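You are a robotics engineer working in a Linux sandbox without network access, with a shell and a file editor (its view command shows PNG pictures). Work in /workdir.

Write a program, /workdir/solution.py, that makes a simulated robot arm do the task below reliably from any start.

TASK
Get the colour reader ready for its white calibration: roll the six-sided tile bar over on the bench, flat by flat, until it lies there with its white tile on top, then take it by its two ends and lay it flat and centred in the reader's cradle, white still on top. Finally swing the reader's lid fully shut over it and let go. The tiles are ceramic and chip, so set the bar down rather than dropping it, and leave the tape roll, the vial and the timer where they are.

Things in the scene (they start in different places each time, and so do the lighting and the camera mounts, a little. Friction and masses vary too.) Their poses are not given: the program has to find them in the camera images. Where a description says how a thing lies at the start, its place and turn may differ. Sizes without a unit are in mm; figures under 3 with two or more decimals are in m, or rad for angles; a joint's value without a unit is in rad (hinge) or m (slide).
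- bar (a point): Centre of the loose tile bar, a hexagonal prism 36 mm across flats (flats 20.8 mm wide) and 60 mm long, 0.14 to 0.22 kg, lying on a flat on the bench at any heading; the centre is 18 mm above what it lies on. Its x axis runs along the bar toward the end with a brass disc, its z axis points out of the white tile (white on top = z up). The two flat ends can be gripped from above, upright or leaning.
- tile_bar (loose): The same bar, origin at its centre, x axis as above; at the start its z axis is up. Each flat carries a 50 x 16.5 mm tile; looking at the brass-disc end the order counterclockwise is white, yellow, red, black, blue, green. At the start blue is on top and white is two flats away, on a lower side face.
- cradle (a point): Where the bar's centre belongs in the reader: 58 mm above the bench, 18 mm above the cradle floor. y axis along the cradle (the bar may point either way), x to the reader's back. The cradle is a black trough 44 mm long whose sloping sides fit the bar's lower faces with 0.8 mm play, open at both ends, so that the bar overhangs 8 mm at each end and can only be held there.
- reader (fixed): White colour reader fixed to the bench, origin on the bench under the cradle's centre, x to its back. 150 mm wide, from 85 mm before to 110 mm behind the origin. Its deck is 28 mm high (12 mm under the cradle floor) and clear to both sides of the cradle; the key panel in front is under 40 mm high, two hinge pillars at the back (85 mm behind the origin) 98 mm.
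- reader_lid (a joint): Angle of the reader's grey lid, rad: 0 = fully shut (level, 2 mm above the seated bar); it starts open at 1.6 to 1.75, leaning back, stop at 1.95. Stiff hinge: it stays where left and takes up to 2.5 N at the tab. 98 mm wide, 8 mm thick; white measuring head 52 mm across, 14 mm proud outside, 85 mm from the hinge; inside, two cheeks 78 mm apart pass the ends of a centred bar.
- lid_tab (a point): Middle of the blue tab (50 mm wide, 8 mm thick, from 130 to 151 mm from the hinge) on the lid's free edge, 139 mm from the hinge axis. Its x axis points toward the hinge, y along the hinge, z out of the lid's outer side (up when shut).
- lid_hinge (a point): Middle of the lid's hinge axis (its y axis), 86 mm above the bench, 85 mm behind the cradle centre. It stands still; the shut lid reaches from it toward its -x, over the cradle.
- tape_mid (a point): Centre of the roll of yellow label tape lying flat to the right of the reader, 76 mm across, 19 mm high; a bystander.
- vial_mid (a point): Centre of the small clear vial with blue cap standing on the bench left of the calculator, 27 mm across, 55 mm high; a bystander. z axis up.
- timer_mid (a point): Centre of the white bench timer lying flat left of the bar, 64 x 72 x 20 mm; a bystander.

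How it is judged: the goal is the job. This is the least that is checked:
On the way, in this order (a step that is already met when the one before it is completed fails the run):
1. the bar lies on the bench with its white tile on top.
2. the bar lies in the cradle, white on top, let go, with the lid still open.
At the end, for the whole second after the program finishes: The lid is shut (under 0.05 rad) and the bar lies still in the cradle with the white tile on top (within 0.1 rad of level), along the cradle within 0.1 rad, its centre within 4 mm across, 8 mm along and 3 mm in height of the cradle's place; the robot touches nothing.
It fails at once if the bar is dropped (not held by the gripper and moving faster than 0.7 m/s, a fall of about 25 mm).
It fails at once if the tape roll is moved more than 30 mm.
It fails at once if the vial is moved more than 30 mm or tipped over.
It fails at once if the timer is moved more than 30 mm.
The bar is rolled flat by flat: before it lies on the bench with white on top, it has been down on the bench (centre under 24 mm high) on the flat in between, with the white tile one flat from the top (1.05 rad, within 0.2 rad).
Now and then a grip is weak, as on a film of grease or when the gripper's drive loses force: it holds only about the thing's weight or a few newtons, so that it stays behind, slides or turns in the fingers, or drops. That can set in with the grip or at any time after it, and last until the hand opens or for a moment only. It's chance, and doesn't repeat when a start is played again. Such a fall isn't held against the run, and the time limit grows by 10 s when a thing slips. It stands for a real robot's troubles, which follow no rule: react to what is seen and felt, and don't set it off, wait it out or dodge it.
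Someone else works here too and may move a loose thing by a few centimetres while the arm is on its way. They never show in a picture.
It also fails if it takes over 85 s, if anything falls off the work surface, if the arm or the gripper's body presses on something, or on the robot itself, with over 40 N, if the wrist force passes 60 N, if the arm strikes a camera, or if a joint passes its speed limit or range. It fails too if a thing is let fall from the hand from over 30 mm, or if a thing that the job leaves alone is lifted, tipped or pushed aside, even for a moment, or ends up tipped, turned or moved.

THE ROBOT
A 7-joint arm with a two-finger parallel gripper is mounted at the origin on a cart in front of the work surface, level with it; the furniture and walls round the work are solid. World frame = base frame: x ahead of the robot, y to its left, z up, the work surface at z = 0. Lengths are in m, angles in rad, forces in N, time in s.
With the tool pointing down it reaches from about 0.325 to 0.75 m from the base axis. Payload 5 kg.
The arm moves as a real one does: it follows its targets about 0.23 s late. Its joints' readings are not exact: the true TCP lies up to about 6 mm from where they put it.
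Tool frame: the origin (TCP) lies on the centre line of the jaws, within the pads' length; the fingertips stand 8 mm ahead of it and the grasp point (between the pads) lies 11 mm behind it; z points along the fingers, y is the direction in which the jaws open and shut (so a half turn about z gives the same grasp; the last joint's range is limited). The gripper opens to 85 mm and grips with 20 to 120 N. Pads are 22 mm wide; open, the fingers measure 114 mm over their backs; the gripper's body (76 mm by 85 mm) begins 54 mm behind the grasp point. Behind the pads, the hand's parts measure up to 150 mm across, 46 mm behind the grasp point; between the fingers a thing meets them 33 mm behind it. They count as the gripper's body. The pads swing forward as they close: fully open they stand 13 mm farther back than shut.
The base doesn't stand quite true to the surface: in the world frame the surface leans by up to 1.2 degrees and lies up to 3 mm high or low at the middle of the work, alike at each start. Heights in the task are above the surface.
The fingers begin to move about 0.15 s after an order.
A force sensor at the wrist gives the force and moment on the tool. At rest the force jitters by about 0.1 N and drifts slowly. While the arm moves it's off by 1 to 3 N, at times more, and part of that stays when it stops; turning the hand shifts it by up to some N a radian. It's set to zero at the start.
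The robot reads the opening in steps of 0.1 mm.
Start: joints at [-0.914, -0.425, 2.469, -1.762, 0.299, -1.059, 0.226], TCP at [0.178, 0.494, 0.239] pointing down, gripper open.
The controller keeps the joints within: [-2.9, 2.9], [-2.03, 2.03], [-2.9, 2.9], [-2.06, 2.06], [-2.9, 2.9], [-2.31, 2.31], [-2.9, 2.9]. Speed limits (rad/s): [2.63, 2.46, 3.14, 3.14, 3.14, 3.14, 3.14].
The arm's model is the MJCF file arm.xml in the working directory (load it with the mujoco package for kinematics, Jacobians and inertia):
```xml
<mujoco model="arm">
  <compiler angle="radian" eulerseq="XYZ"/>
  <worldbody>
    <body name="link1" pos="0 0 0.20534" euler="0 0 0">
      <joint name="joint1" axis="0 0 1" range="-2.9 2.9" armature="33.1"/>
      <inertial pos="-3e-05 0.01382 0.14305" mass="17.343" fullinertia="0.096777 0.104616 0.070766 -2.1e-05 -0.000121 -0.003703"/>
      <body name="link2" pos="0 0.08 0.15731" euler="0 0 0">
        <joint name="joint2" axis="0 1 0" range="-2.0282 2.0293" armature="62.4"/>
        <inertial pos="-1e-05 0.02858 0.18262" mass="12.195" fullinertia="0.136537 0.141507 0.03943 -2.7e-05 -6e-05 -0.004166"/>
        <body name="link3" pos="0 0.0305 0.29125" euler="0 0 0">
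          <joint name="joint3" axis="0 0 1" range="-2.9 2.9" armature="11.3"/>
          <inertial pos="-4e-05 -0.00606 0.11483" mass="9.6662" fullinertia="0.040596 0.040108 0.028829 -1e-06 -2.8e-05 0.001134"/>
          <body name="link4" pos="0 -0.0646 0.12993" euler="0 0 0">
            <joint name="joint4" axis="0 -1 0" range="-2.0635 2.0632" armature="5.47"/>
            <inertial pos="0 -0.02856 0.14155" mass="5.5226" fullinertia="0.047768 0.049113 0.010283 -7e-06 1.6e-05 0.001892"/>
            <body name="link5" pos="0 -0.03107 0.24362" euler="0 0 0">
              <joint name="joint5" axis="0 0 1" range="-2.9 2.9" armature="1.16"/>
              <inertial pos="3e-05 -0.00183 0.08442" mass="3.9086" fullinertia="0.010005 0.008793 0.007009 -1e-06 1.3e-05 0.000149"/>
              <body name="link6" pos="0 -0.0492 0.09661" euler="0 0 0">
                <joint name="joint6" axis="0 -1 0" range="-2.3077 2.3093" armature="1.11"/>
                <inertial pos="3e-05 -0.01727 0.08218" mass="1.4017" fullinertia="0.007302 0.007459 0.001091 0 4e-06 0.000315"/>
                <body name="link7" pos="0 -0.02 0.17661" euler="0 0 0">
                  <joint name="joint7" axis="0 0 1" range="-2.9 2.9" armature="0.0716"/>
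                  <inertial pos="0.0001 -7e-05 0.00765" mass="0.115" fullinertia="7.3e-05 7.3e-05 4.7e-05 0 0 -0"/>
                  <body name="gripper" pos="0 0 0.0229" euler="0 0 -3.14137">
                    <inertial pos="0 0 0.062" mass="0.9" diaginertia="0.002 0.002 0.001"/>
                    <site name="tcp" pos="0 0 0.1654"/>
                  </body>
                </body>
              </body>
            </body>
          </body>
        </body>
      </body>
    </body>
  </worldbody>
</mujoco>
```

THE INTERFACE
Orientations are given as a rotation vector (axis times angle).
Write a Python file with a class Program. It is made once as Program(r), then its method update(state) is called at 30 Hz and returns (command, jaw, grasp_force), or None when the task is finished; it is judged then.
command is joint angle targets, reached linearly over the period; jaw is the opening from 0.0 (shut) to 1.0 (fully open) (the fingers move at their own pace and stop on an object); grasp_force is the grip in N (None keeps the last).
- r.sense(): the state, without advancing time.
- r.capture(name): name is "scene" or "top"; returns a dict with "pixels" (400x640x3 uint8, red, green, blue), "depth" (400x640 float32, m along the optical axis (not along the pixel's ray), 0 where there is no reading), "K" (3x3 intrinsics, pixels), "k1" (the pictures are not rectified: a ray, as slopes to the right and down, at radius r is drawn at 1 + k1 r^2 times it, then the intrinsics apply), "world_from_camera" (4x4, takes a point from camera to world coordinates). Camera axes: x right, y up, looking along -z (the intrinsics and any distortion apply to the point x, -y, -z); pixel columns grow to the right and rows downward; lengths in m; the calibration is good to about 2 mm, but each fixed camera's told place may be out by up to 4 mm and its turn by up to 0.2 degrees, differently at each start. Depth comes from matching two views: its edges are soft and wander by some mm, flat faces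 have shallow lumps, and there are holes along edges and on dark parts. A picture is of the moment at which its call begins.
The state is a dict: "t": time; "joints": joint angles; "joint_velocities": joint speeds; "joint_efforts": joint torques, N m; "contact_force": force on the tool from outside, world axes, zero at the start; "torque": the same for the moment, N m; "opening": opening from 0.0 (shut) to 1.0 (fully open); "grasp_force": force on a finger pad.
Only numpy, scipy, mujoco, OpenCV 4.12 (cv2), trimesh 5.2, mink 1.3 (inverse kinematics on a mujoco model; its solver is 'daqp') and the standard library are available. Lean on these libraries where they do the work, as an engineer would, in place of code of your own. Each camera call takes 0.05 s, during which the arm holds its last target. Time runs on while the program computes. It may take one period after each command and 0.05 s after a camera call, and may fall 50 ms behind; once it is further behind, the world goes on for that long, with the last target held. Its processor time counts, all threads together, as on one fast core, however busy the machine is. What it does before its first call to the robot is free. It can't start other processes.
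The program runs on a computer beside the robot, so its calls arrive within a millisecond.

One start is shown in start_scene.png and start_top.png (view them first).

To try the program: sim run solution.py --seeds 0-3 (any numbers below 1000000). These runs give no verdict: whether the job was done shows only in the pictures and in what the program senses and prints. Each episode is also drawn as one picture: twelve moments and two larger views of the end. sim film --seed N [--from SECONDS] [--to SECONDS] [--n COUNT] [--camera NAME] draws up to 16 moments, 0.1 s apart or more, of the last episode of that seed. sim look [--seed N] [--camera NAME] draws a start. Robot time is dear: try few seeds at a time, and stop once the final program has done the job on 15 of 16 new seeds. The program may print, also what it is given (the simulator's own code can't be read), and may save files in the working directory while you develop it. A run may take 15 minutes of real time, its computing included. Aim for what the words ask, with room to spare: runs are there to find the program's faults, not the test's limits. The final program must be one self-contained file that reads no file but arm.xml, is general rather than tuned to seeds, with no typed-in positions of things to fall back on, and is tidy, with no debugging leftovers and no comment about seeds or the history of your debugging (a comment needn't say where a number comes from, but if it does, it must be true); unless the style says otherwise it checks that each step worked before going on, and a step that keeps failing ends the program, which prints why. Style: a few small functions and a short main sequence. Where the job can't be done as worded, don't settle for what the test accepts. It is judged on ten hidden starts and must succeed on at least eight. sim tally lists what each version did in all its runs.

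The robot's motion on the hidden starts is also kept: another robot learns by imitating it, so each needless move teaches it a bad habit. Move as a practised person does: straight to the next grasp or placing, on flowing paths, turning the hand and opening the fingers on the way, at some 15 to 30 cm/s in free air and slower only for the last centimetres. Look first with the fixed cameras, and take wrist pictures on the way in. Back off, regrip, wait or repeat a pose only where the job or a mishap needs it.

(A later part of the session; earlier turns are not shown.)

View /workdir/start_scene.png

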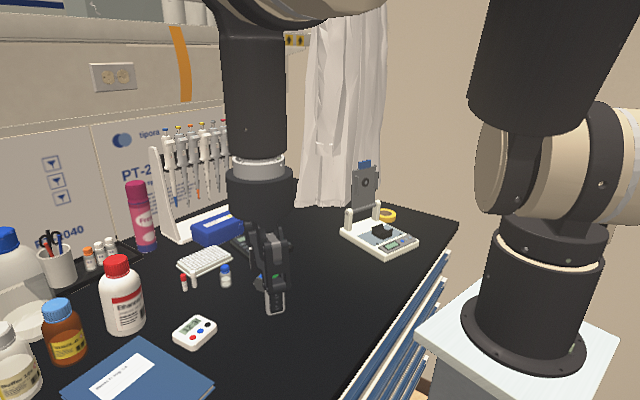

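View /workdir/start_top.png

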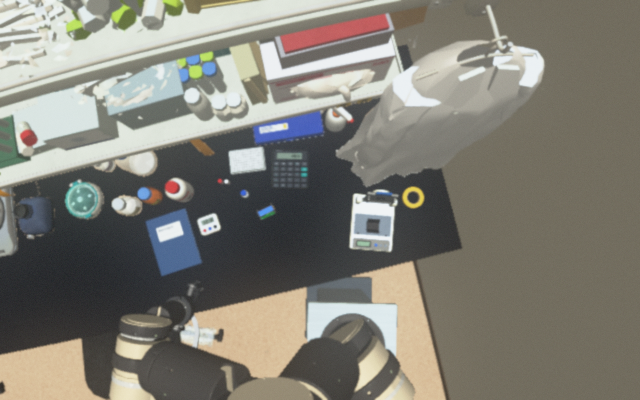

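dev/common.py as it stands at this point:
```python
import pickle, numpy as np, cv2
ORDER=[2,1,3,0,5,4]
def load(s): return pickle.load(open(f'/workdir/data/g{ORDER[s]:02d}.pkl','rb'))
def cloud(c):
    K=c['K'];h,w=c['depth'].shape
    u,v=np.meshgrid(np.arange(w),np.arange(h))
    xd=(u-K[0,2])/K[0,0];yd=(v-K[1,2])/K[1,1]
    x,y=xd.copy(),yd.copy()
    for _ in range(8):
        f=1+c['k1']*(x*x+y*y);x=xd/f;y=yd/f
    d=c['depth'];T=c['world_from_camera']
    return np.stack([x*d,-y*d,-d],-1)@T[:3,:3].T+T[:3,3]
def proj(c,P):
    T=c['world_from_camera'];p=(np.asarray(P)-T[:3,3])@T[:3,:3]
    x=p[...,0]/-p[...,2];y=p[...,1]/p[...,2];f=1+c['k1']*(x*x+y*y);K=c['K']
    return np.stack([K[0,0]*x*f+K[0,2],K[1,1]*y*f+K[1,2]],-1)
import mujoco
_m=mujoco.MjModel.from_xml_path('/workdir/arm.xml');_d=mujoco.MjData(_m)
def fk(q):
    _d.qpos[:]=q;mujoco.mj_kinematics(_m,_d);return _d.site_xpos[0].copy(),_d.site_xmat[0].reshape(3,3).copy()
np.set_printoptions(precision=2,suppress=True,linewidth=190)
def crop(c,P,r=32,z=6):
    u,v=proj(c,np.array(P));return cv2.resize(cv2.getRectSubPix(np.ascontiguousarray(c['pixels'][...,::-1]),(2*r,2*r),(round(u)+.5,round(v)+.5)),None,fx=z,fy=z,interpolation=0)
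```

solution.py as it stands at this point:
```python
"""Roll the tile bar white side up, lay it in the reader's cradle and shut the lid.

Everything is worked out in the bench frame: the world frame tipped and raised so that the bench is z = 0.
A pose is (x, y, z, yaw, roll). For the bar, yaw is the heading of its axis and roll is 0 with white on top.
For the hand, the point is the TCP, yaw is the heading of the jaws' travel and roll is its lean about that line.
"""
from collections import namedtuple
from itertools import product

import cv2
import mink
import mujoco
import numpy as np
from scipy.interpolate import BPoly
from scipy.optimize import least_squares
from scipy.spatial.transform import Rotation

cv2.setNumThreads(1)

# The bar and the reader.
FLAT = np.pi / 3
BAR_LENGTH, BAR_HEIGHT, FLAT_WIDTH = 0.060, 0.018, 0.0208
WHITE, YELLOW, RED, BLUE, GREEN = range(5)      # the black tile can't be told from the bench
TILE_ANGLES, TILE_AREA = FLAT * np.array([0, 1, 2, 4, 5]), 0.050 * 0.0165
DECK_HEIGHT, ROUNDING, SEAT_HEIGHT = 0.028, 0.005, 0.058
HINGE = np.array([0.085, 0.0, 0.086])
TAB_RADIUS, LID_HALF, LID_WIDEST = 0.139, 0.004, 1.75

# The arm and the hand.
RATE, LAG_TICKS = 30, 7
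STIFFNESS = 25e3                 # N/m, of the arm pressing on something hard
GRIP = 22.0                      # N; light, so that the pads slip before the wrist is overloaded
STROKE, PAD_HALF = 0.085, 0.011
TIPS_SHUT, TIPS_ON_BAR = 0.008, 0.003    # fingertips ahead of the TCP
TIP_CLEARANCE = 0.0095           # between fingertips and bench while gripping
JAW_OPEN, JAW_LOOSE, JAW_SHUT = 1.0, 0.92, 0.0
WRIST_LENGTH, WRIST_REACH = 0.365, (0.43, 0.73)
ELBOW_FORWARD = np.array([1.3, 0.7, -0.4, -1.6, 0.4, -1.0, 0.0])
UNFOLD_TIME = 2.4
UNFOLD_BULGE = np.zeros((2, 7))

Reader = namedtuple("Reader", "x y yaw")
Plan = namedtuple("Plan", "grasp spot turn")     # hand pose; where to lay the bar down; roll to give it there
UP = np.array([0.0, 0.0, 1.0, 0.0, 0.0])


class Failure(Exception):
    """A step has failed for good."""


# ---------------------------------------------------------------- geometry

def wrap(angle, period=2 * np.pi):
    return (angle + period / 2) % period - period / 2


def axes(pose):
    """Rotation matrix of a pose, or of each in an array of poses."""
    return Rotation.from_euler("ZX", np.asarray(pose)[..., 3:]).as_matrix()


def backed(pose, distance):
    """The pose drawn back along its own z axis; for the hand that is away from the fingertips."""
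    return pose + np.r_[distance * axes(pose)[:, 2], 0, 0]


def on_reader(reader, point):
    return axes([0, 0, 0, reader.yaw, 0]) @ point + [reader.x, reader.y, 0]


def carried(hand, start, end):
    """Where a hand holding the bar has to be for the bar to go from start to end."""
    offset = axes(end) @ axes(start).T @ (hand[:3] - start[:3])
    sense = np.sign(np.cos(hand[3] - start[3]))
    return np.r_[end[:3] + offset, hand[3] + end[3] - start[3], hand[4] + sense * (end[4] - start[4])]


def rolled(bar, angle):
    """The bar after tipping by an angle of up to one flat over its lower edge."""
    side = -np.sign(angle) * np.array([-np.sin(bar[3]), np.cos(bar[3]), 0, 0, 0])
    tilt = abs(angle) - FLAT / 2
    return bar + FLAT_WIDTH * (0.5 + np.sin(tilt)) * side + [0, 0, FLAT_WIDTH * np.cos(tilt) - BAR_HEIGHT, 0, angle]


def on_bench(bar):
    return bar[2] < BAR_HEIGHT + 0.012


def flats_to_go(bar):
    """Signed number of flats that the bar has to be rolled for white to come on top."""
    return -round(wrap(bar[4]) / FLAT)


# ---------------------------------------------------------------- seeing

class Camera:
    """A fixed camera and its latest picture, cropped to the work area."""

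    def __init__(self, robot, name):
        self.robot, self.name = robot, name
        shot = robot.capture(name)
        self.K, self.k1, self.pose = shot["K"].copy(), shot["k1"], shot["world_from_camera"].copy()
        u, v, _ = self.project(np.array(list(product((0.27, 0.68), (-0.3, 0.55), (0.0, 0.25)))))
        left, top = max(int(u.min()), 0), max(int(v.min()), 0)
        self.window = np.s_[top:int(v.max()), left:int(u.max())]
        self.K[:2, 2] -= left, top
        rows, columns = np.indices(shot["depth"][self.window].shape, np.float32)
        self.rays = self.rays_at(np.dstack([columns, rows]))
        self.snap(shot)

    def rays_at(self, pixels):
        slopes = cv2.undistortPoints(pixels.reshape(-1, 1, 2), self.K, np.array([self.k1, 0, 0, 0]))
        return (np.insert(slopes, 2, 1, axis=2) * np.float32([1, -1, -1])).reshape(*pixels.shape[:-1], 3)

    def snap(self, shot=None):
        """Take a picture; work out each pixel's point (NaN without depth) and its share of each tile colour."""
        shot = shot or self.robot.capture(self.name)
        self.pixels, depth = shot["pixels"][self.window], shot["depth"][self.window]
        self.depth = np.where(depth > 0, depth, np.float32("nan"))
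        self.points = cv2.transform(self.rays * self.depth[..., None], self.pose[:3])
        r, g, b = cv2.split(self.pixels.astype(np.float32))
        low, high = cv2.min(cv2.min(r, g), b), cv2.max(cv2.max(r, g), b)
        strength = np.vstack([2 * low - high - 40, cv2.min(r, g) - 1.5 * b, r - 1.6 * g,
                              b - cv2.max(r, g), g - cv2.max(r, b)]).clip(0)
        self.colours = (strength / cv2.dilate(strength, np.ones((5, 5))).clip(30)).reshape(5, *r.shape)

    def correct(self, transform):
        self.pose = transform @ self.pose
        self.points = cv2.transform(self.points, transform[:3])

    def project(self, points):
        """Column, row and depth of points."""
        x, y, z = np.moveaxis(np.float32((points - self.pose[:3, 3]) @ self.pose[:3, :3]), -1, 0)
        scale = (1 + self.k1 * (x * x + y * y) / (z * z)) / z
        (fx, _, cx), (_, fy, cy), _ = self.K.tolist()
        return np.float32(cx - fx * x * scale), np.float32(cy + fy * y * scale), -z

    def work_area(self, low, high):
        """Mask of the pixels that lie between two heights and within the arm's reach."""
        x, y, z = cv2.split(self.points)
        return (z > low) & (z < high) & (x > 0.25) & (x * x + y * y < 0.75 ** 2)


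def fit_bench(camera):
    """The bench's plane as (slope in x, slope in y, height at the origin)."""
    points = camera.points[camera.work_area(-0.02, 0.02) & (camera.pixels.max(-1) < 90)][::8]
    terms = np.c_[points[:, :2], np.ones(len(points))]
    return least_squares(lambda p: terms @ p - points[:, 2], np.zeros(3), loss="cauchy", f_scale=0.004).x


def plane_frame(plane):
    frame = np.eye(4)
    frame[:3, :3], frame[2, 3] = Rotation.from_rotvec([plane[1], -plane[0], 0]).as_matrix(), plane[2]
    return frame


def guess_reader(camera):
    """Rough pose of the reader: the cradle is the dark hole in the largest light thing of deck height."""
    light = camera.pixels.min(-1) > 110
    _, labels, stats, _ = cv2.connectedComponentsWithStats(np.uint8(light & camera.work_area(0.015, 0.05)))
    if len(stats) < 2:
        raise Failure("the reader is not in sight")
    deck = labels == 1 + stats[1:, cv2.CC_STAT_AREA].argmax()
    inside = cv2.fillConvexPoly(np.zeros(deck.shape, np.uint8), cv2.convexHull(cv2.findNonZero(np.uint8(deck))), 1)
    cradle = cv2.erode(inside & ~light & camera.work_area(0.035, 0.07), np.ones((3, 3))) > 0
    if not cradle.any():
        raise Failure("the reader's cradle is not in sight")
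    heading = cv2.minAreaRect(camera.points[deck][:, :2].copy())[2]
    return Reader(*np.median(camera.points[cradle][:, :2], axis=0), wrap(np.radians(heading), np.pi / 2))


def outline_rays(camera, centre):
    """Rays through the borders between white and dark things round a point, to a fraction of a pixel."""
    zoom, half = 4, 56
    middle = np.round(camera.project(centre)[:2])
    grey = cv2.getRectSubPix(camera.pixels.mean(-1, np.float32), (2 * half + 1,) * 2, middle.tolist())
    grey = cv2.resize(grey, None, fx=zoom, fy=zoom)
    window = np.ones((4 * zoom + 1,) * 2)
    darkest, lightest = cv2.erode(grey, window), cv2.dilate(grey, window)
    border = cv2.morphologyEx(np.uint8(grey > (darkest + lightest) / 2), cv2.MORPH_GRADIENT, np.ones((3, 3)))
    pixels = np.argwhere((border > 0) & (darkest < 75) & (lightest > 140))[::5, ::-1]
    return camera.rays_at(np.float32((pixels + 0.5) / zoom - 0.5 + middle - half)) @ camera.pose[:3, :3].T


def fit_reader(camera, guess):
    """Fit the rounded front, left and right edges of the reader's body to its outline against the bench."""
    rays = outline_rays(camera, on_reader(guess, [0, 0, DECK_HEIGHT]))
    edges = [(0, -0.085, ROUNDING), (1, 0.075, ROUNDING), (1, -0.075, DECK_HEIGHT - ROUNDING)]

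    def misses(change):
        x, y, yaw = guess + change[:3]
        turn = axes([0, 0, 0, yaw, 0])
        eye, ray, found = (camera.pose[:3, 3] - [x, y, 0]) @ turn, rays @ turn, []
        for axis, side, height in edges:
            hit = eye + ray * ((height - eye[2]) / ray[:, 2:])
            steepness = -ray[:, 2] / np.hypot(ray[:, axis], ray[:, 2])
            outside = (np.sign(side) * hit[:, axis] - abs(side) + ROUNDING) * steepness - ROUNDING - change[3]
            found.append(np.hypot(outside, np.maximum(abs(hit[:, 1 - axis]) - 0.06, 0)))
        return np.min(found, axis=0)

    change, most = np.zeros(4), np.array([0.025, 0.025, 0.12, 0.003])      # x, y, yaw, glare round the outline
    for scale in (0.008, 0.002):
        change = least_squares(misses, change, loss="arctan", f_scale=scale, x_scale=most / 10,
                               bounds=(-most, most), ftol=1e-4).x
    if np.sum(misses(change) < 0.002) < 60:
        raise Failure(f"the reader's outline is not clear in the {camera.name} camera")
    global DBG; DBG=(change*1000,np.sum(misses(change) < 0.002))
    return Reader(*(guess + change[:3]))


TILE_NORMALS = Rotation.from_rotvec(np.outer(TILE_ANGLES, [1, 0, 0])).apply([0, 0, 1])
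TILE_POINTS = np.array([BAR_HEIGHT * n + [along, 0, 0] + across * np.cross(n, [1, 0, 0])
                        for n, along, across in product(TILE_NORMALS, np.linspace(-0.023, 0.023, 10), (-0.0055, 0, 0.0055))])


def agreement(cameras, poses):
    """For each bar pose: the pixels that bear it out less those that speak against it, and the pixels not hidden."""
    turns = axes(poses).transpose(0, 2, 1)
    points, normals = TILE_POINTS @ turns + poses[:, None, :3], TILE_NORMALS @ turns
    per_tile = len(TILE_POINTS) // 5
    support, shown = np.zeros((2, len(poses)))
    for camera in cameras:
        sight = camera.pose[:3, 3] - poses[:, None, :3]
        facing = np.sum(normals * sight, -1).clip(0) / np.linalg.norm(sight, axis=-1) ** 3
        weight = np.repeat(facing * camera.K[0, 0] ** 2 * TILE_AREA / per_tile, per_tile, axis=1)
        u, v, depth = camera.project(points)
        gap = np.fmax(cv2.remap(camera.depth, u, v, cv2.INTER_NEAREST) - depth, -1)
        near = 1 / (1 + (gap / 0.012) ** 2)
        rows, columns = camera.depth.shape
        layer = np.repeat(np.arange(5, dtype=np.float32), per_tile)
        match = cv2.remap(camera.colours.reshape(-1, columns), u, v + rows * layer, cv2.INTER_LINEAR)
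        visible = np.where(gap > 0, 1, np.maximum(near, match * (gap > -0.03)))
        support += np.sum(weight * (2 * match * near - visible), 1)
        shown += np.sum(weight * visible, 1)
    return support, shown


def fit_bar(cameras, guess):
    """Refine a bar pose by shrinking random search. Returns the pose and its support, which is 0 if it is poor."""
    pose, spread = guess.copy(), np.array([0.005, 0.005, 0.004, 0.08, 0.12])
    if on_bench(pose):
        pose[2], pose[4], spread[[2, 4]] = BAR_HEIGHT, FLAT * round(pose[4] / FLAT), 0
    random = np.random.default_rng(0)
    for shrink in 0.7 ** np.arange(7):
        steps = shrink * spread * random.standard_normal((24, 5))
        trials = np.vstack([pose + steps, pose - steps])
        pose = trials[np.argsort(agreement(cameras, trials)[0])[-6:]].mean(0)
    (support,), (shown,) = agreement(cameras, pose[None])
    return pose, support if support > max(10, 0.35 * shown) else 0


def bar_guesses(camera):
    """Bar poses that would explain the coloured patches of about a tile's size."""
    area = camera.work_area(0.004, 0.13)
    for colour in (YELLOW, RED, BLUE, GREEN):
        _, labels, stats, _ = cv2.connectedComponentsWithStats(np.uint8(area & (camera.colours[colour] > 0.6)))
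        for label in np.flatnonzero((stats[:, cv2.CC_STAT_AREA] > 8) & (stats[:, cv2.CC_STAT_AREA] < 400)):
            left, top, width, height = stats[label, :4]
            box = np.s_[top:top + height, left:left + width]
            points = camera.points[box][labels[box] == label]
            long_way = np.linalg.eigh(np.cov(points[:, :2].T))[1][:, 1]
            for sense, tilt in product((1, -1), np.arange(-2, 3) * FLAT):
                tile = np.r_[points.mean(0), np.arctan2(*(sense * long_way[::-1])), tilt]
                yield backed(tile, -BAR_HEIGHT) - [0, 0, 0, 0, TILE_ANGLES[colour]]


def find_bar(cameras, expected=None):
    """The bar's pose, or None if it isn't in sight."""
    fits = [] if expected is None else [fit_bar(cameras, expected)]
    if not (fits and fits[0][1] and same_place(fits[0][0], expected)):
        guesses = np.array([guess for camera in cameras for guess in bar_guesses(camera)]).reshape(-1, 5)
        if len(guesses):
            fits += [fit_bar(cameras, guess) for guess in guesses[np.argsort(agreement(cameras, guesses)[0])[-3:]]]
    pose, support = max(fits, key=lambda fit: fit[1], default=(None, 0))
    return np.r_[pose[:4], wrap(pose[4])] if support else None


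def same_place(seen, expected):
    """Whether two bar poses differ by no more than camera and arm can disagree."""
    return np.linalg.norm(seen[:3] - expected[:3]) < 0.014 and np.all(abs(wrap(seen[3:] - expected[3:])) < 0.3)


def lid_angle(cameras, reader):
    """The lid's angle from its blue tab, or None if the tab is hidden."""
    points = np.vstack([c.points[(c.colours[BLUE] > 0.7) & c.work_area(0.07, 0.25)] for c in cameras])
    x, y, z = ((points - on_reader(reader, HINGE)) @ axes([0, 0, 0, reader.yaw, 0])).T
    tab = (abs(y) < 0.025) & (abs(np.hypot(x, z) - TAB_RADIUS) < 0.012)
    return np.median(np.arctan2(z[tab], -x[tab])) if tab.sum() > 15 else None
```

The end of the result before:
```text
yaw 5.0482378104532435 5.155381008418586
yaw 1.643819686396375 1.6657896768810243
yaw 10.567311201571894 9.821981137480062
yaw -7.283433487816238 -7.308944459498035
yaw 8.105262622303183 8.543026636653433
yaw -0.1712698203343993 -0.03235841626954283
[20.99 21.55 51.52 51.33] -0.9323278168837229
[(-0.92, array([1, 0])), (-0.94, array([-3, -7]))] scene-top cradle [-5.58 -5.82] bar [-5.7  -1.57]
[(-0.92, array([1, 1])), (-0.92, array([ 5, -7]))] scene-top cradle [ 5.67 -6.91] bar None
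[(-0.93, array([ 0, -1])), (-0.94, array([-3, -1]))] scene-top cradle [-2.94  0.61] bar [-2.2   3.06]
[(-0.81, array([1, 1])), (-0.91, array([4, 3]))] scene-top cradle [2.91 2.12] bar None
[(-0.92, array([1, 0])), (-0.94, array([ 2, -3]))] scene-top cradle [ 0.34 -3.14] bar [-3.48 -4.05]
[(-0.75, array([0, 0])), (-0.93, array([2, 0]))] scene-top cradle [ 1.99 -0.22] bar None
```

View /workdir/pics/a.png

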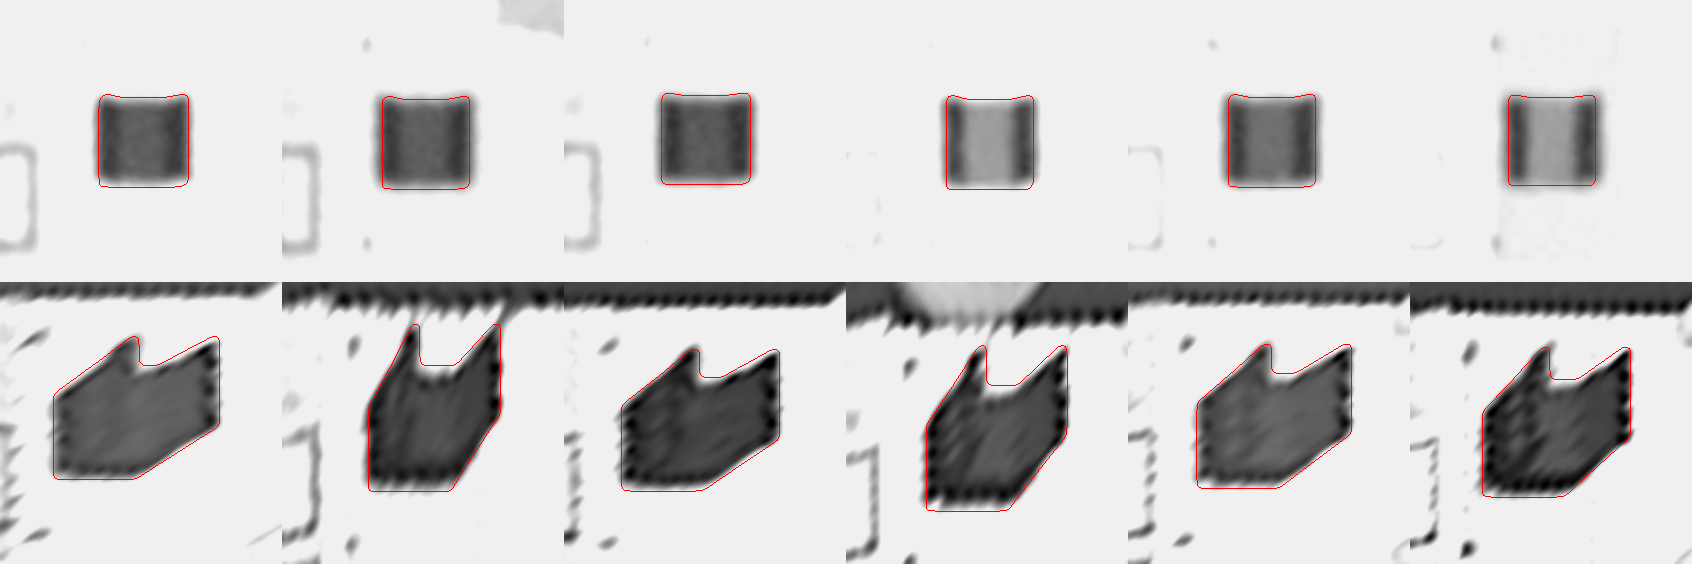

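```bash
cd /workdir; python - <<'E'
s=open('solution.py').read()
a=s.index('def guess_reader');b=s.index('TILE_NORMALS =')
s=s[:a]+'''def plan_view(camera, reader, half):
    """The grey picture cast on the level of the cradle's floor, in the reader's frame, at 1 mm to a pixel."""
    x, y = np.meshgrid(*[np.arange(-half, half + 1) / 1000] * 2)
    u, v, _ = camera.project(on_reader(reader, np.dstack([x, y, np.full_like(x, CRADLE_FLOOR)])))
    return cv2.remap(camera.pixels.mean(-1, np.float32), u, v, cv2.INTER_CUBIC)


def find_reader(camera):
    """The reader, roughly: the dark hole in the largest light thing of deck height, turned as its edges run."""
    light = camera.pixels.min(-1) > 110
    _, labels, stats, _ = cv2.connectedComponentsWithStats(np.uint8(light & camera.work_area(0.015, 0.05)))
    if len(stats) < 2:
        raise Failure("the reader is not in sight")
    deck = np.uint8(labels == 1 + stats[1:, cv2.CC_STAT_AREA].argmax())
    inside = cv2.fillConvexPoly(deck, cv2.convexHull(cv2.findNonZero(deck)), 1)
    cradle = cv2.erode(inside & ~light & camera.work_area(0.03, 0.065), np.ones((3, 3))) > 0
    if not cradle.any():
        raise Failure("the reader's cradle is not in sight")
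    reader = Reader(*np.median(camera.points[cradle][:, :2], axis=0), 0.0)
    front = plan_view(camera, reader, 100)[:, :150]
    edges = cv2.Scharr(front, -1, 1, 0) + 1j * cv2.Scharr(front, -1, 0, 1)
    return reader._replace(yaw=float(np.angle(np.sum(abs(edges) ** 2 * np.exp(4j * np.angle(edges)))) / 4))


def match_cradle(camera, reader):
    """Move a rough reader pose to where the cradle's dark silhouette fits the picture best."""
    half, search, zoom = 55, 20, 4
    eye = (camera.pose[:3, 3] - [reader.x, reader.y, 0]) @ axes([0, 0, 0, reader.yaw, 0])
    shape = np.zeros((zoom * (2 * half + 1),) * 2, np.uint8)
    for section, side in product(CRADLE_SECTIONS, (1, -1)):
        corners = np.array([(side * x, y, z) for x, z in section for y in (-22, 22)]) / 1000
        cast = eye + (corners - eye) * (CRADLE_FLOOR - eye[2]) / (corners[:, 2:] - eye[2])
        cv2.fillConvexPoly(shape, cv2.convexHull(np.int32((cast[:, :2] * 1000 + half + 0.5) * zoom)), 255)
    shape = cv2.GaussianBlur(np.float32(cv2.resize(shape, (2 * half + 1,) * 2, interpolation=cv2.INTER_AREA)), (0, 0), 1.5)
    likeness = -cv2.matchTemplate(plan_view(camera, reader, half + search).clip(0, 150), shape, cv2.TM_CCOEFF_NORMED,
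                                  mask=cv2.dilate(np.uint8(shape > 128), np.ones((13, 13))))
    _, best, _, place = cv2.minMaxLoc(np.nan_to_num(likeness, posinf=0, neginf=0))
    if best < 0.55:
        raise Failure(f"the cradle can't be made out in the {camera.name} camera")
    return Reader(*on_reader(reader, np.r_[np.subtract(place, search) / 1000, 0])[:2], reader.yaw)


def survey(top, scene):
    """Bring both cameras into the bench frame. Returns that frame and the reader's pose."""
    planes = [fit_bench(camera) for camera in (top, scene)]
    for camera, plane in zip((top, scene), planes):
        camera.correct(np.linalg.inv(plane_frame(plane)))
    reader = match_cradle(top, find_reader(top))
    shift = np.eye(4)
    shift[:2, 3] = np.subtract(reader, match_cradle(scene, reader))[:2]
    scene.correct(shift)
    return plane_frame(np.mean(planes, axis=0)), reader


'''+s[b:]
s=s.replace('''    return Rotation.from_euler("ZX", np.asarray(pose)[..., 3:]).as_matrix()''','''    yaw, roll = np.asarray(pose).T[3:]
    c, s, cr, sr = np.cos(yaw), np.sin(yaw), np.cos(roll), np.sin(roll)
    return np.array([[c, s, 0 * c], [-s * cr, c * cr, sr], [s * sr, -c * sr, cr]]).T''')
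s=s.replace('''def on_reader(reader, point):
    return axes([0, 0, 0, reader.yaw, 0]) @ point + [reader.x, reader.y, 0]''','''def on_reader(reader, points):
    return points @ axes([0, 0, 0, reader.yaw, 0]).T + [reader.x, reader.y, 0]


def seen_from(pose, points):
    """Points in the frame of a pose."""
    return (points - pose[:3]) @ axes(pose)


def curve(controls, count=60):
    """Poses along the Bezier curve with these control poses."""
    return BPoly(np.array(controls)[:, None], [0, 1])(np.linspace(0, 1, count))''')
s=s.replace('DECK_HEIGHT, ROUNDING, SEAT_HEIGHT = 0.028, 0.005, 0.058','''CRADLE_FLOOR, SEAT_HEIGHT = 0.040, 0.058
CRADLE_SECTIONS = ([(0, 28), (21, 28), (21, 40), (0, 40)],              # (x, z) in mm: half the foot, one side
                   [(11.3, 40), (21, 40), (21.5, 51.5), (18, 51.5)])''')
s=s.replace('product((0.27, 0.68), (-0.3, 0.55), (0.0, 0.25))','product((0.27, 0.72), (-0.28, 0.65), (0.0, 0.25))')
s=s.replace('JAW_OPEN, JAW_LOOSE, JAW_SHUT = 1.0, 0.92, 0.0','JAW_OPEN, JAW_SHUT = 1.0, 0.0\nTOUCH, PRESS, KNOCK = 4.0, 7.0, 25.0     # N: counts as contact; is kept while feeling; stops a free move\nHOVER, APPROACH_SPEED = 0.05, 0.08')
s+='''

# ---------------------------------------------------------------- planning

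HAND_POINTS = np.array([                                   # the open hand with the bar in it, and the wrist
    *product(np.linspace(-57, 57, 7), (-11, 11), (0, 18)), *product((-30, -10, 10, 30), (-20, 20), (0,)),
    *product(np.linspace(-75, 75, 9), (-19, 0, 19), (38, 58)),
    *product(np.linspace(-42, 42, 5), (-40, 0, 40), np.r_[65:300:25]),
    *product(np.linspace(-110, 110, 7), (-70, 0, 70), (300, 365, 430))]) / 1000


class Clutter:
    """Height map of everything on the bench but the bar."""
    CELL, CORNER, SHAPE = 0.004, np.array([0.0, -0.4]), (225, 300)

    def __init__(self, camera, reader, bar, hand):
        self.heights = np.zeros(self.SHAPE, np.float32)
        self.update(camera, bar, hand, below=0.4)
        for half_width, front, height in ((0.075, 0.072, 0.1), (0.05, 0.066, 0.24)):    # pillars and lid may be hidden
            block = on_reader(reader, np.mgrid[front:0.115:0.002, -half_width:half_width:0.002, 0:1].reshape(3, -1).T)
            self.heights[self.cells(block)] = height

    def cells(self, points):
        index = np.int32((points[..., :2] - self.CORNER) / self.CELL).clip(0, np.subtract(self.SHAPE, 1))
        return index[..., 0], index[..., 1]

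    def update(self, camera, bar, hand, below=0.06):
        """Enter what the camera sees; what it can't see stays as it was."""
        smooth = cv2.medianBlur(np.nan_to_num(camera.points[..., 2], nan=1.0), 5)
        seen = (smooth < below) & (abs(smooth - camera.points[..., 2]) < 0.03)
        points = np.c_[camera.points[seen][:, :2], smooth[seen]]
        on_bar = np.all(abs(seen_from(bar * [1, 1, 1, 1, 0], points)[:, :2]) < [0.042, 0.033], axis=1)
        on_hand = np.all(abs(seen_from(hand, points) - [0, 0, 0.2]) < [0.1, 0.06, 0.225], axis=1)
        points = points[~on_bar & ~on_hand]
        fresh = np.full(self.SHAPE, -1, np.float32)
        np.maximum.at(fresh, self.cells(points), points[:, 2])
        self.heights = np.where(fresh > -1, fresh, self.heights)

    def test(self, margin):
        """A function that tells whether the hand keeps this margin from everything at all of some poses."""
        size = 2 * round(margin / self.CELL) + 1
        tops = cv2.dilate(self.heights, cv2.getStructuringElement(cv2.MORPH_ELLIPSE, (size, size)))
        tops = np.where(tops > 0.008, tops + margin, -1)

        def clear(poses):
            poses = np.array(poses)
            points = HAND_POINTS @ axes(poses).transpose(0, 2, 1) + poses[:, None, :3]
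            return np.all(points[..., 2] > tops[self.cells(points)])
        return clear


def wrist_turn(pose):
    """Roughly the last joint's angle at a hand pose."""
    return np.arctan2(pose[1], pose[0]) - np.pi / 2 - 0.25 - pose[3]


def facing(pose, hand):
    """Of a hand pose and its half turn, which grips alike, the one that suits the wrist and is near the hand."""
    half_turns = round((0.7 * wrist_turn(pose) + 0.3 * (hand[3] - pose[3])) / np.pi)
    return np.r_[pose[:3], pose[3] + half_turns * np.pi, pose[4] * (-1) ** half_turns]


def grasp_pose(bar, lean, steepest, hand):
    """Hand pose on the bar's ends, as deep as the fingertips' clearance allows at the steepest lean to come."""
    depth = (BAR_HEIGHT - TIP_CLEARANCE - PAD_HALF * np.sin(steepest)) / np.cos(steepest)
    return facing(backed(np.r_[bar[:4], lean], TIPS_ON_BAR - depth), hand)


def within_reach(poses):
    wrists = np.array([backed(pose, WRIST_LENGTH) for pose in poses])
    radii = np.hypot(wrists[:, 0], wrists[:, 1])
    return WRIST_REACH[0] < radii.min() and radii.max() < WRIST_REACH[1] and all(abs(wrist_turn(p)) < 2 for p in poses)


def roll_at(bar, spot, leans, hand, clear):
    """Plan one roll at a spot, if that and the steps after it can be done there."""
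    turn = FLAT * np.sign(flats_to_go(bar))
    for lean in leans:
        grasp = grasp_pose(bar, -np.sign(turn) * lean, max(lean, FLAT - lean), hand)
        stages = [*np.linspace(bar, spot, 4), *(rolled(spot, share * turn) for share in (0.33, 0.67, 1))]
        poses = [backed(grasp, HOVER)] + [carried(grasp, bar, stage) for stage in stages]
        if within_reach(poses) and clear(poses):
            after = stages[-1]
            if flats_to_go(after) == 0:
                return Plan(grasp, spot, turn) if clear([grasp_pose(after, 0, 0, poses[-1])]) else None
            return Plan(grasp, spot, turn) if roll_at(after, after, USUAL_LEANS, poses[-1], clear) else None
    return None


USUAL_LEANS, ODD_LEANS = np.radians([30, 20, 40]), np.radians([10, 50, 0])
SHIFTS = sorted((np.array([x, y, 0, yaw, 0]) for x, y, yaw in
                 product(np.arange(-3, 4) * 0.03, np.arange(-3, 4) * 0.03, np.arange(-4, 5) * 0.33)),
                key=lambda shift: np.linalg.norm(shift * [1, 1, 0, 0.07, 0]))


def plan_roll(bar, hand, clutter):
    """Roll the bar where it lies or, if reach or clutter forbid that, after the least shift and turn."""
    for margin, leans in product((0.012, 0.006), (USUAL_LEANS, ODD_LEANS)):
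        clear = clutter.test(margin)
        grips = {lean: grasp_pose(bar, -np.sign(flats_to_go(bar)) * lean, 0.5, hand) for lean in leans}
        leans = [lean for lean, grip in grips.items() if within_reach([grip]) and clear([grip])]
        for shift in SHIFTS if leans else []:
            if plan := roll_at(bar, bar + shift, leans, hand, clear):
                return plan
    raise Failure("there is no room to roll the bar")


def route(start, end, clutter):
    """The lowest and straightest arch from one hand pose to another that clears the clutter."""
    clear, middle = clutter.test(0.012), (start + end) / 2
    inward = -np.r_[middle[:2], 0, 0, 0] / np.hypot(*middle[:2])
    for rise, bow in product((0.0, 0.04, 0.1), (0.0, 0.07, 0.15)):
        top = max(start[2], end[2]) + rise
        path = curve([start, backed(start, max(end[2] - start[2], 0) * 0.8 + rise),
                      np.r_[middle[:2], top - 0.4 * abs(start[2] - end[2]), middle[3:]] + bow * inward,
                      backed(end, 0.03 + rise), end])
        between = [pose for pose in path[::3] if min(np.hypot(*(pose - p)[:2]) for p in (start, end)) > 0.02]
        if not between or clear(between):
            break
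    return path


def lid_push(reader, angle, lean, radius):
    """Hand pose with the front edge of the shut fingertips on the lid's outer side."""
    edge = HINGE + [-np.cos(angle) * radius + np.sin(angle) * LID_HALF, 0, np.sin(angle) * radius + np.cos(angle) * LID_HALF]
    pose = np.r_[on_reader(reader, edge), reader.yaw - np.pi / 2, -lean]
    return pose + np.r_[axes(pose) @ [0, PAD_HALF, TIPS_SHUT], 0, 0]


# ---------------------------------------------------------------- moving

class Arm:
    """Moves the hand. Its motions are generators that yield one command per period."""
    TOOL = np.array([[0.0, 1, 0], [1, 0, 0], [0, 0, -1]])      # the tool's axes in the frame of a hand pose

    def __init__(self):
        model = mujoco.MjModel.from_xml_path("arm.xml")
        self.solved, self.measured = mink.Configuration(model), mink.Configuration(model)
        self.tcp_task = mink.FrameTask("tcp", "site", position_cost=1.0, orientation_cost=0.3)
        self.elbow_task = mink.PostureTask(model, cost=[0, 0, 0.02, 0, 0, 0, 0], gain=0.03)
        self.elbow_task.set_target(ELBOW_FORWARD)
        self.limits = [mink.ConfigurationLimit(model, min_distance_from_limits=0.03)]
        self.jaw, self.speed, self.ticks = JAW_OPEN, 0.0, 0

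    def start(self, state, bench):
        """Take over. The arm starts folded backward, which doesn't reach in close; it unfolds on its first move."""
        self.state, self.bench = state, bench
        self.target = self.pose()
        self.solved.update(ELBOW_FORWARD)
        self.folded = state["joints"] - self.solve(self.target, steps=60)

    def pose(self):
        """The hand's pose by the joint readings."""
        self.measured.update(self.state["joints"])
        tcp = np.linalg.inv(self.bench) @ self.measured.get_transform_frame_to_world("tcp", "site").as_matrix()
        yaw, _, lean = Rotation.from_matrix(tcp[:3, :3] @ self.TOOL).as_euler("ZYX")
        return np.r_[tcp[:3, 3], yaw, lean]

    def force(self):
        return np.array(self.state["contact_force"])

    def holding(self):
        return abs(self.state["opening"] * STROKE - BAR_LENGTH) < 0.004

    def solve(self, pose, steps=2):
        tcp = np.eye(4)
        tcp[:3, :3], tcp[:3, 3] = axes(pose) @ self.TOOL, pose[:3]
        self.tcp_task.set_target(mink.SE3.from_matrix(self.bench @ tcp))
        for _ in range(steps):
            change = mink.solve_ik(self.solved, [self.tcp_task, self.elbow_task], 1.0, "daqp", 2e-4, limits=self.limits)
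            self.solved.integrate_inplace(change.clip(-0.035, 0.035), 1.0)
        return self.solved.q

    def command(self, pose):
        self.target, self.ticks = pose, self.ticks + 1
        time = min(self.ticks / RATE / UNFOLD_TIME, 1.0)
        s = time * time * (3 - 2 * time)
        still_folded = (1 - s) * (self.folded + 3 * s * np.array([1 - s, s]) @ UNFOLD_BULGE)
        return self.solve(pose) + still_folded, self.jaw, GRIP

    def glide(self, path, speed=0.22, end_speed=0.0, carrying=False, at_least=0.0):
        """Follow a path smoothly. Returns False if a knock or the loss of the bar cuts it short."""
        distance = np.r_[0, np.cumsum(np.linalg.norm(np.diff(path, axis=0) * [1, 1, 1, 0.1, 0.2], axis=1) + 1e-9)]
        ticks = round(RATE * max(distance[-1] / speed + 0.45, at_least))
        limit = 2 * distance[-1] * RATE / ticks
        timing = BPoly.from_derivatives([0, ticks / RATE], [[0, min(self.speed, limit), 0],
                                                            [distance[-1], min(end_speed, limit), 0]])
        self.speed, rest = 0.0, self.force()
        for tick, pose in enumerate(interp1d(distance, path, axis=0, fill_value="extrapolate")(timing(np.arange(1, ticks + 1) / RATE))):
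            if tick == LAG_TICKS + 3:
                rest = self.force()
            if tick > LAG_TICKS + 3 and np.linalg.norm(self.force() - rest) > KNOCK:
                self.target = self.pose()
                return False
            if carrying and not self.holding():
                return False
            yield self.command(pose)
        self.speed = end_speed
        return True

    def feel(self, path, rest, speed, depth, sideways=np.zeros(3)):
        """Follow a pose per period while pressing lightly down, giving way upward and along `sideways`.

        Returns whether the hand ends up resting on something less than `depth` below the path's end.
        """
        up = UP[:3]
        shifts, resting = deque([np.zeros(3)] * LAG_TICKS, LAG_TICKS), 0
        for tick in range(len(path) + 4 * RATE):
            load, push = (self.force() - rest) @ np.c_[up, sideways]
            if np.hypot(max(load, 0), push) > TOUCH:        # the force felt now stems from the oldest shift
                shifts.append(shifts[0] + ((load - PRESS) * up + push * sideways) / STIFFNESS)
            else:
                shifts.append(shifts[-1] - up * speed / RATE * (shifts[-1][2] > -depth))
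            yield self.command(path[min(tick, len(path) - 1)] + np.r_[shifts[-1], 0, 0])
            resting = resting + 1 if load > max(TOUCH, 2 * abs(push)) else 0
            if tick >= len(path) + LAG_TICKS // 2 and (resting > 3 or shifts[0][2] <= -depth):
                break
        self.speed = 0.0
        return resting > 3

    def set_jaw(self, jaw):
        """Open or close the fingers and wait until they stand on the bar or are clear of it."""
        self.jaw = jaw
        for _ in range(RATE):
            yield self.command(self.target)
            opening = self.state["opening"]
            if opening > 0.85 if jaw == JAW_OPEN else self.state["grasp_force"] > GRIP / 2 or opening < 0.6:
                return


# ---------------------------------------------------------------- the job

class Program:
    def __init__(self, robot):
        self.arm, self.robot = Arm(), robot
        self.top, self.scene = self.cameras = Camera(robot, "top"), Camera(robot, "scene")
        self.steps = self.run()

    def update(self, state):
        self.arm.state = state
        try:
            return next(self.steps, None)
        except Failure as failure:
            print("Stopped:", failure)
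            return None

    def run(self):
        bar = self.look_round()
        for _ in range(10):
            bar, plan = yield from self.take(bar)
            bar = yield from (self.roll if plan.turn else self.lay)(bar, plan)
            if self.seated(bar):
                yield from self.shut_lid()
                return
        raise Failure("the bar keeps slipping and is still not in the cradle")

    def look_round(self):
        bench, self.reader = survey(self.top, self.scene)
        self.arm.start(self.arm.state, bench)
        self.seat = np.r_[self.reader[:2], SEAT_HEIGHT, self.reader.yaw - np.pi / 2, 0]
        bar = self.free_spot = find_bar(self.cameras)
        if bar is None:
            raise Failure("the bar is not in sight")
        self.clutter = Clutter(self.top, self.reader, bar, self.arm.target)
        return bar

    def look(self, expected):
        """Find the bar afresh. If it is neither seen nor hidden where expected, draw the arm out of the way."""
        for azimuth in (0.5, 1.0, None):
            for camera in self.cameras:
                camera.snap()
            bar = find_bar(self.cameras, expected)
            if bar is not None:
                return bar
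            if expected is not None and agreement(self.cameras, expected[None])[1][0] < 25:
                return expected
            if azimuth is None:
                raise Failure("the bar is lost from sight")
            aside = np.array([0.45 * np.cos(azimuth), 0.45 * np.sin(azimuth), 0.18, azimuth - np.pi / 2, 0])
            yield from self.arm.glide(route(self.arm.target, aside, self.clutter))

    def plan(self, bar):
        """What to do next with the bar: put it in the cradle, roll it, or first bring it back to the bench."""
        hand = self.arm.target
        if flats_to_go(bar) and on_bench(bar):
            return plan_roll(bar, hand, self.clutter)
        grasp = grasp_pose(bar, 0, 0, hand)
        spot = self.seat if flats_to_go(bar) == 0 else self.free_spot
        turned = facing(np.r_[spot[:4], 0], grasp)[3] - grasp[3]
        return Plan(grasp, np.r_[spot[:3], bar[3] + turned, FLAT * round(bar[4] / FLAT)], 0)

    def straddling(self, bar):
        hand = self.arm.target
        return np.all(abs(seen_from(hand, bar[:3])) < [0.01, 0.03, 0.02]) and abs(wrap(hand[3] - bar[3], np.pi)) < 0.15

    def take(self, bar):
        """Grip the bar by its ends, checking on the way in and before closing that it lies as thought."""
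        arm = self.arm
        for _ in range(6):
            plan = self.plan(bar)
            if not self.straddling(bar):
                path = route(arm.target, backed(plan.grasp, HOVER), self.clutter)
                yield from arm.glide(path, end_speed=APPROACH_SPEED, at_least=UNFOLD_TIME - arm.ticks / RATE)
                expected, bar = bar, (yield from self.look(bar))
                self.clutter.update(self.top, bar, arm.pose())
                plan = self.plan(bar)
                if np.any(abs(backed(plan.grasp, HOVER) - arm.target) > [0.008, 0.008, 0.008, 0.2, 0.2]):
                    arm.speed = 0.0
                    continue
            arrived = yield from arm.glide(curve([arm.target, plan.grasp]))
            seen = yield from self.look(bar)
            if arrived and same_place(seen, bar) and self.straddling(bar):
                self.rest = arm.force()
                yield from arm.set_jaw(JAW_SHUT)
                if arm.holding():
                    return bar, plan
                yield from arm.set_jaw(JAW_OPEN)
                arrived = False
            if not arrived:
                yield from arm.glide(curve([arm.target, backed(arm.target, HOVER)]))
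                seen = yield from self.look(seen)
            bar = seen
        raise Failure("the bar can't be gripped")

    def roll(self, bar, plan):
        """Tip the bar over its edge on to the next flat and let go. The next look checks the outcome."""
        arm, hand = self.arm, self.arm.target
        if np.any(plan.spot != bar):
            there = carried(hand, bar, plan.spot)
            yield from arm.glide(curve([hand, hand + 0.012 * UP, there + 0.012 * UP, there + 0.002 * UP]),
                                 speed=0.1, carrying=True)
            self.rest, hand = arm.force(), hand + 0.002 * UP
        time = np.linspace(0, 1, round(ROLL_TIME * RATE))
        path = [carried(hand - (hand[2] - plan.grasp[2]) * UP, bar, rolled(plan.spot, plan.turn * share)) + (hand[2] - plan.grasp[2]) * UP
                for share in time * time * (3 - 2 * time)]
        if arm.holding():
            yield from arm.feel(path, self.rest, speed=0.003, depth=0.01)
        yield from arm.set_jaw(JAW_OPEN)
        self.free_spot = rolled(plan.spot, plan.turn)
        return self.free_spot

    def lay(self, bar, plan):
        """Carry the bar to its spot, line it up by eye, set it down by feel, let go and see how it lies."""
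        arm, spot = self.arm, plan.spot
        above = carried(arm.target, bar, spot + 0.034 * UP)
        if (yield from arm.glide(route(arm.target, above, self.clutter), end_speed=APPROACH_SPEED / 2, carrying=True)):
            arm.state = self.robot.sense()
            self.scene.snap()
            hand = arm.pose()
            hand[3] = above[3] + wrap(hand[3] - above[3])
            held = find_bar([self.scene], carried(bar, plan.grasp, hand))
            self.dbg_held = held, carried(bar, plan.grasp, hand)
            if held is not None:
                tilt = wrap(held[4] - spot[4], FLAT)
                held[3:] = spot[3] + hand[3] - above[3], spot[4] + tilt * (abs(tilt) > 0.15)
                above = carried(hand, held, spot + 0.034 * UP)
            low = above - 0.029 * UP
            if (yield from arm.glide(curve([arm.target, above - 0.01 * UP, low]), speed=0.06, end_speed=0.004, carrying=True)):
                yield from arm.feel([low], arm.force(), speed=0.004, depth=0.012, sideways=axes(low)[:, 1] * [1, 1, 0])
        yield from arm.set_jaw(JAW_OPEN)
        return (yield from self.look(spot))

    def seated(self, bar):
        return (np.all(abs(seen_from(self.seat, bar[:3])) < [0.006, 0.007, 0.006])
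                and abs(wrap(bar[3] - self.seat[3], np.pi)) < 0.15 and abs(wrap(bar[4])) < 0.25)

    def shut_lid(self):
        """Reach over the lid, draw it forward and down with the shut fingertips, and press it home."""
        arm = self.arm
        for _ in range(3):
            angle = lid_angle(self.cameras, self.reader)
            angle = (LID_WIDEST if angle is None else angle + 0.04) + 0.12
            angles = np.linspace(angle, 0.045, 40)
            arc = np.array([lid_push(self.reader, a, 0.15 * a, 0.146 - 0.007 * a) for a in angles])
            start, top = arm.target, arc[0][2] + 0.075
            over = curve([start, np.r_[start[:2], top - 0.05, start[3:]], np.r_[start[:2], top, arc[0][3:]],
                          np.r_[arc[0][:2], top, arc[0][3:]], np.r_[arc[0][:2], top - 0.03, arc[0][3:]], arc[0]])
            for command in arm.glide(over):
                arm.jaw = JAW_SHUT if arm.target[2] > 0.13 else arm.jaw
                yield command
            home = (yield from arm.glide(arc, speed=0.15, end_speed=0.005)) and \\
                   (yield from arm.feel(arc[-1:], arm.force(), speed=0.005, depth=0.016))
            yield from arm.glide(curve([arm.target, arm.target + 0.06 * UP]))
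            self.scene.snap()
            angle = lid_angle([self.scene], self.reader)
            self.dbg_lid = home, angle
            if home and angle is not None and angle < 0.08:
                return
            self.top.snap()
        raise Failure("the lid won't shut")
'''
s=s.replace('from collections import namedtuple','from collections import deque, namedtuple').replace('import BPoly','import BPoly, interp1d').replace('UNFOLD_TIME = 2.4','UNFOLD_TIME, ROLL_TIME = 2.4, 2.3')
open('solution.py','w').write(s)
E
cat > dev/bulge2.py <<'E'
import sys,os;sys.path.insert(0,'/workdir');os.chdir('/workdir')
from common import fk,np,_d
import solution as S
from solution import *
q0=np.array([-0.914, -0.425, 2.469, -1.762, 0.299, -1.059, 0.226])
class Free:
    def test(s,m): return lambda p:True
rng=np.random.default_rng(0);runs=[]
while len(runs)<12:
    arm=Arm();arm.start({'joints':q0,'contact_force':np.zeros(3)},np.eye(4))
    bar=np.array([rng.uniform(.4,.48),rng.uniform(.22,.4),.018,rng.uniform(-3.14,3.14),2*FLAT])
    p=plan_roll(bar,arm.target,Free());Q=[];P=[]
    for c in arm.glide(route(arm.target,backed(p.grasp,HOVER),Free()),end_speed=.08,at_least=UNFOLD_TIME): Q.append(arm.solved.q.copy());P.append(arm.target)
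    runs.append((np.array(Q),np.array(P),arm.folded))
print(arm.folded,[len(r[0]) for r in runs])
def cmd(x,Q,F):
    t=np.minimum(np.arange(1,len(Q)+1)/30/UNFOLD_TIME,1);s=(t*t*(3-2*t))[:,None]
    return Q+(1-s)*(F+3*s*np.c_[1-s,s]@x.reshape(2,7))
def f(x):
    r=[]
    for Q,P,F in runs:
        C=cmd(x,Q,F)[2::4];P=P[2::4];T=[fk(q) for q in C];X=np.array([t[0] for t in T])
        r+=[(X-P[:,:3]).ravel()*1.5,np.diff(X,2,axis=0).ravel()*12,np.diff(X,axis=0).ravel()*3,np.array([Rotation.from_matrix(t[1]@(axes(p)@Arm.TOOL).T).as_rotvec() for t,p in zip(T,P)]).ravel()*.6,np.maximum(-1.96-C[:,3],0)*20]
    return np.concatenate(r)
x=least_squares(f,np.zeros(14)).x.round(2);print(x.reshape(2,7).tolist())
for Q,P,F in runs[:2]:
    C=cmd(x,Q,F)
    for q,p in zip(C[::5],P[::5]): t=fk(q);print(q,t[0],p,t[1][:,2],_d.xpos[6])
    print(np.abs(np.diff(C,axis=0)).max(0)*30, np.linalg.norm(np.diff([fk(q)[0] for q in C],axis=0),axis=1)[::4]*30)
E
cd dev; python bulge2.py
```

```text
[-2.44 -1.07  2.82 -0.45  0.08  0.17  0.28] [72, 72, 72, 72, 80, 72, 72, 72, 72, 76, 72, 72]
[[0.65, 0.42, -0.57, -0.52, -0.6, -0.26, 0.32], [0.63, 0.21, -0.32, 0.56, -0.75, -0.47, 0.34]]
[-0.91 -0.42  2.46 -1.76  0.3  -1.06  0.23] [0.18 0.49 0.24] [ 0.18  0.49  0.24 -0.35 -0.  ] [ 0.  0. -1.] [0.16 0.5  0.61]
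[-0.83 -0.38  2.37 -1.78  0.27 -1.08  0.23] [0.18 0.49 0.26] [ 0.18  0.49  0.24 -0.34 -0.  ] [ 0.02  0.02 -1.  ] [0.16 0.49 0.63]
[-0.66 -0.27  2.18 -1.81  0.2  -1.13  0.23] [0.19 0.48 0.3 ] [ 0.18  0.49  0.24 -0.33 -0.01] [ 0.05  0.05 -1.  ] [0.16 0.46 0.66]
[-0.43 -0.13  1.92 -1.82  0.1  -1.2   0.21] [0.21 0.46 0.33] [ 0.2   0.48  0.23 -0.31 -0.03] [ 0.04  0.08 -1.  ] [0.18 0.44 0.7 ]
[-0.17  0.03  1.63 -1.79 -0.02 -1.28  0.16] [0.23 0.44 0.34] [ 0.21  0.47  0.22 -0.27 -0.07] [-0.01  0.07 -1.  ] [0.21 0.42 0.71]
[ 0.08  0.21  1.32 -1.72 -0.13 -1.37  0.09] [0.26 0.43 0.32] [ 0.24  0.45  0.21 -0.21 -0.12] [-0.07  0.02 -1.  ] [0.26 0.42 0.69]
[ 0.33  0.38  1.01 -1.59 -0.23 -1.45 -0.01] [0.29 0.42 0.28] [ 0.27  0.43  0.19 -0.15 -0.17] [-0.11 -0.08 -0.99] [0.31 0.45 0.65]
[ 0.55  0.54  0.73 -1.44 -0.31 -1.51 -0.14] [0.32 0.4  0.24] [ 0.3   0.41  0.17 -0.08 -0.23] [-0.11 -0.19 -0.98] [0.34 0.48 0.6 ]
[ 0.73  0.69  0.47 -1.3  -0.35 -1.53 -0.27] [0.36 0.39 0.2 ] [ 0.33  0.38  0.15 -0.   -0.3 ] [-0.06 -0.29 -0.96] [0.36 0.5  0.55]
[ 0.88  0.81  0.24 -1.18 -0.35 -1.51 -0.41] [0.39 0.38 0.17] [ 0.36  0.36  0.13  0.07 -0.36] [ 0.01 -0.36 -0.93] [0.37 0.52 0.51]
[ 0.99  0.92  0.04 -1.12 -0.32 -1.45 -0.55] [0.42 0.37 0.15] [ 0.39  0.34  0.11  0.13 -0.41] [ 0.07 -0.41 -0.91] [0.37 0.53 0.48]
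[ 1.06  1.   -0.12 -1.11 -0.25 -1.37 -0.67] [0.43 0.36 0.12] [ 0.41  0.32  0.1   0.18 -0.46] [ 0.11 -0.44 -0.89] [0.37 0.53 0.44]
[ 1.1   1.07 -0.25 -1.13 -0.17 -1.28 -0.77] [0.44 0.34 0.1 ] [ 0.43  0.31  0.08  0.22 -0.49] [ 0.13 -0.46 -0.88] [0.38 0.51 0.41]
[ 1.12  1.11 -0.34 -1.18 -0.11 -1.21 -0.84] [0.44 0.31 0.08] [ 0.44  0.3   0.07  0.24 -0.51] [ 0.13 -0.47 -0.87] [0.38 0.49 0.39]
[ 1.13  1.14 -0.38 -1.21 -0.07 -1.16 -0.88] [0.44 0.29 0.06] [ 0.44  0.29  0.06  0.26 -0.52] [ 0.13 -0.48 -0.87] [0.38 0.48 0.37]
[1.56 1.05 1.86 0.91 0.7  0.54 0.84] [0.07 0.2  0.26 0.25 0.19 0.19 0.26 0.33 0.35 0.33 0.28 0.24 0.2  0.2  0.21 0.21 0.18 0.12]
[-0.91 -0.42  2.46 -1.76  0.3  -1.06  0.23] [0.18 0.49 0.24] [ 0.18  0.49  0.24 -0.35 -0.  ] [ 0.  0. -1.] [0.16 0.5  0.61]
[-0.83 -0.38  2.37 -1.78  0.27 -1.08  0.23] [0.18 0.49 0.26] [ 0.18  0.49  0.24 -0.35 -0.  ] [ 0.02  0.02 -1.  ] [0.16 0.49 0.63]
[-0.65 -0.27  2.18 -1.81  0.2  -1.12  0.25] [0.19 0.48 0.3 ] [ 0.18  0.49  0.24 -0.35 -0.01] [ 0.04  0.06 -1.  ] [0.16 0.46 0.66]
[-0.42 -0.13  1.92 -1.82  0.1  -1.19  0.27] [0.21 0.47 0.33] [ 0.19  0.49  0.23 -0.36 -0.02] [ 0.03  0.09 -1.  ] [0.17 0.44 0.7 ]
[-0.16  0.04  1.62 -1.78 -0.   -1.27  0.27] [0.22 0.45 0.34] [ 0.21  0.48  0.22 -0.37 -0.04] [-0.02  0.1  -1.  ] [0.21 0.42 0.71]
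[ 0.1   0.21  1.31 -1.7  -0.1  -1.35  0.27] [0.24 0.44 0.32] [ 0.23  0.47  0.21 -0.39 -0.07] [-0.1   0.05 -0.99] [0.26 0.43 0.69]
[ 0.34  0.38  1.   -1.56 -0.17 -1.43  0.24] [0.27 0.44 0.29] [ 0.25  0.46  0.19 -0.41 -0.11] [-0.16 -0.03 -0.99] [0.31 0.45 0.65]
[ 0.55  0.54  0.72 -1.39 -0.21 -1.51  0.19] [0.3  0.43 0.25] [ 0.28  0.45  0.18 -0.43 -0.15] [-0.19 -0.12 -0.98] [0.35 0.48 0.61]
[ 0.72  0.69  0.46 -1.21 -0.21 -1.56  0.13] [0.34 0.42 0.21] [ 0.31  0.43  0.16 -0.46 -0.19] [-0.18 -0.19 -0.96] [0.39 0.5  0.57]
[ 0.84  0.82  0.24 -1.04 -0.16 -1.59  0.05] [0.37 0.41 0.19] [ 0.33  0.42  0.14 -0.48 -0.23] [-0.16 -0.24 -0.96] [0.41 0.51 0.54]
[ 0.92  0.94  0.05 -0.91 -0.09 -1.6  -0.03] [0.39 0.41 0.17] [ 0.36  0.41  0.12 -0.5  -0.27] [-0.14 -0.27 -0.95] [0.42 0.52 0.51]
[ 0.96  1.04 -0.1  -0.84  0.02 -1.58 -0.11] [0.4  0.41 0.14] [ 0.38  0.4   0.11 -0.52 -0.3 ] [-0.14 -0.29 -0.95] [0.44 0.52 0.49]
[ 0.99  1.12 -0.22 -0.8   0.12 -1.55 -0.19] [0.41 0.4  0.11] [ 0.39  0.39  0.09 -0.53 -0.32] [-0.15 -0.29 -0.95] [0.45 0.52 0.46]
[ 0.99  1.18 -0.31 -0.8   0.21 -1.52 -0.25] [0.41 0.39 0.09] [ 0.41  0.39  0.08 -0.54 -0.34] [-0.17 -0.29 -0.94] [0.46 0.51 0.43]
[ 0.99  1.22 -0.35 -0.8   0.25 -1.5  -0.28] [0.41 0.38 0.07] [ 0.41  0.38  0.07 -0.55 -0.35] [-0.18 -0.29 -0.94] [0.46 0.5  0.41]
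[1.59 1.05 1.88 1.11 0.64 0.52 0.51] [0.07 0.2  0.26 0.23 0.16 0.15 0.23 0.29 0.32 0.3  0.26 0.21 0.18 0.17 0.18 0.18 0.15 0.11]
```

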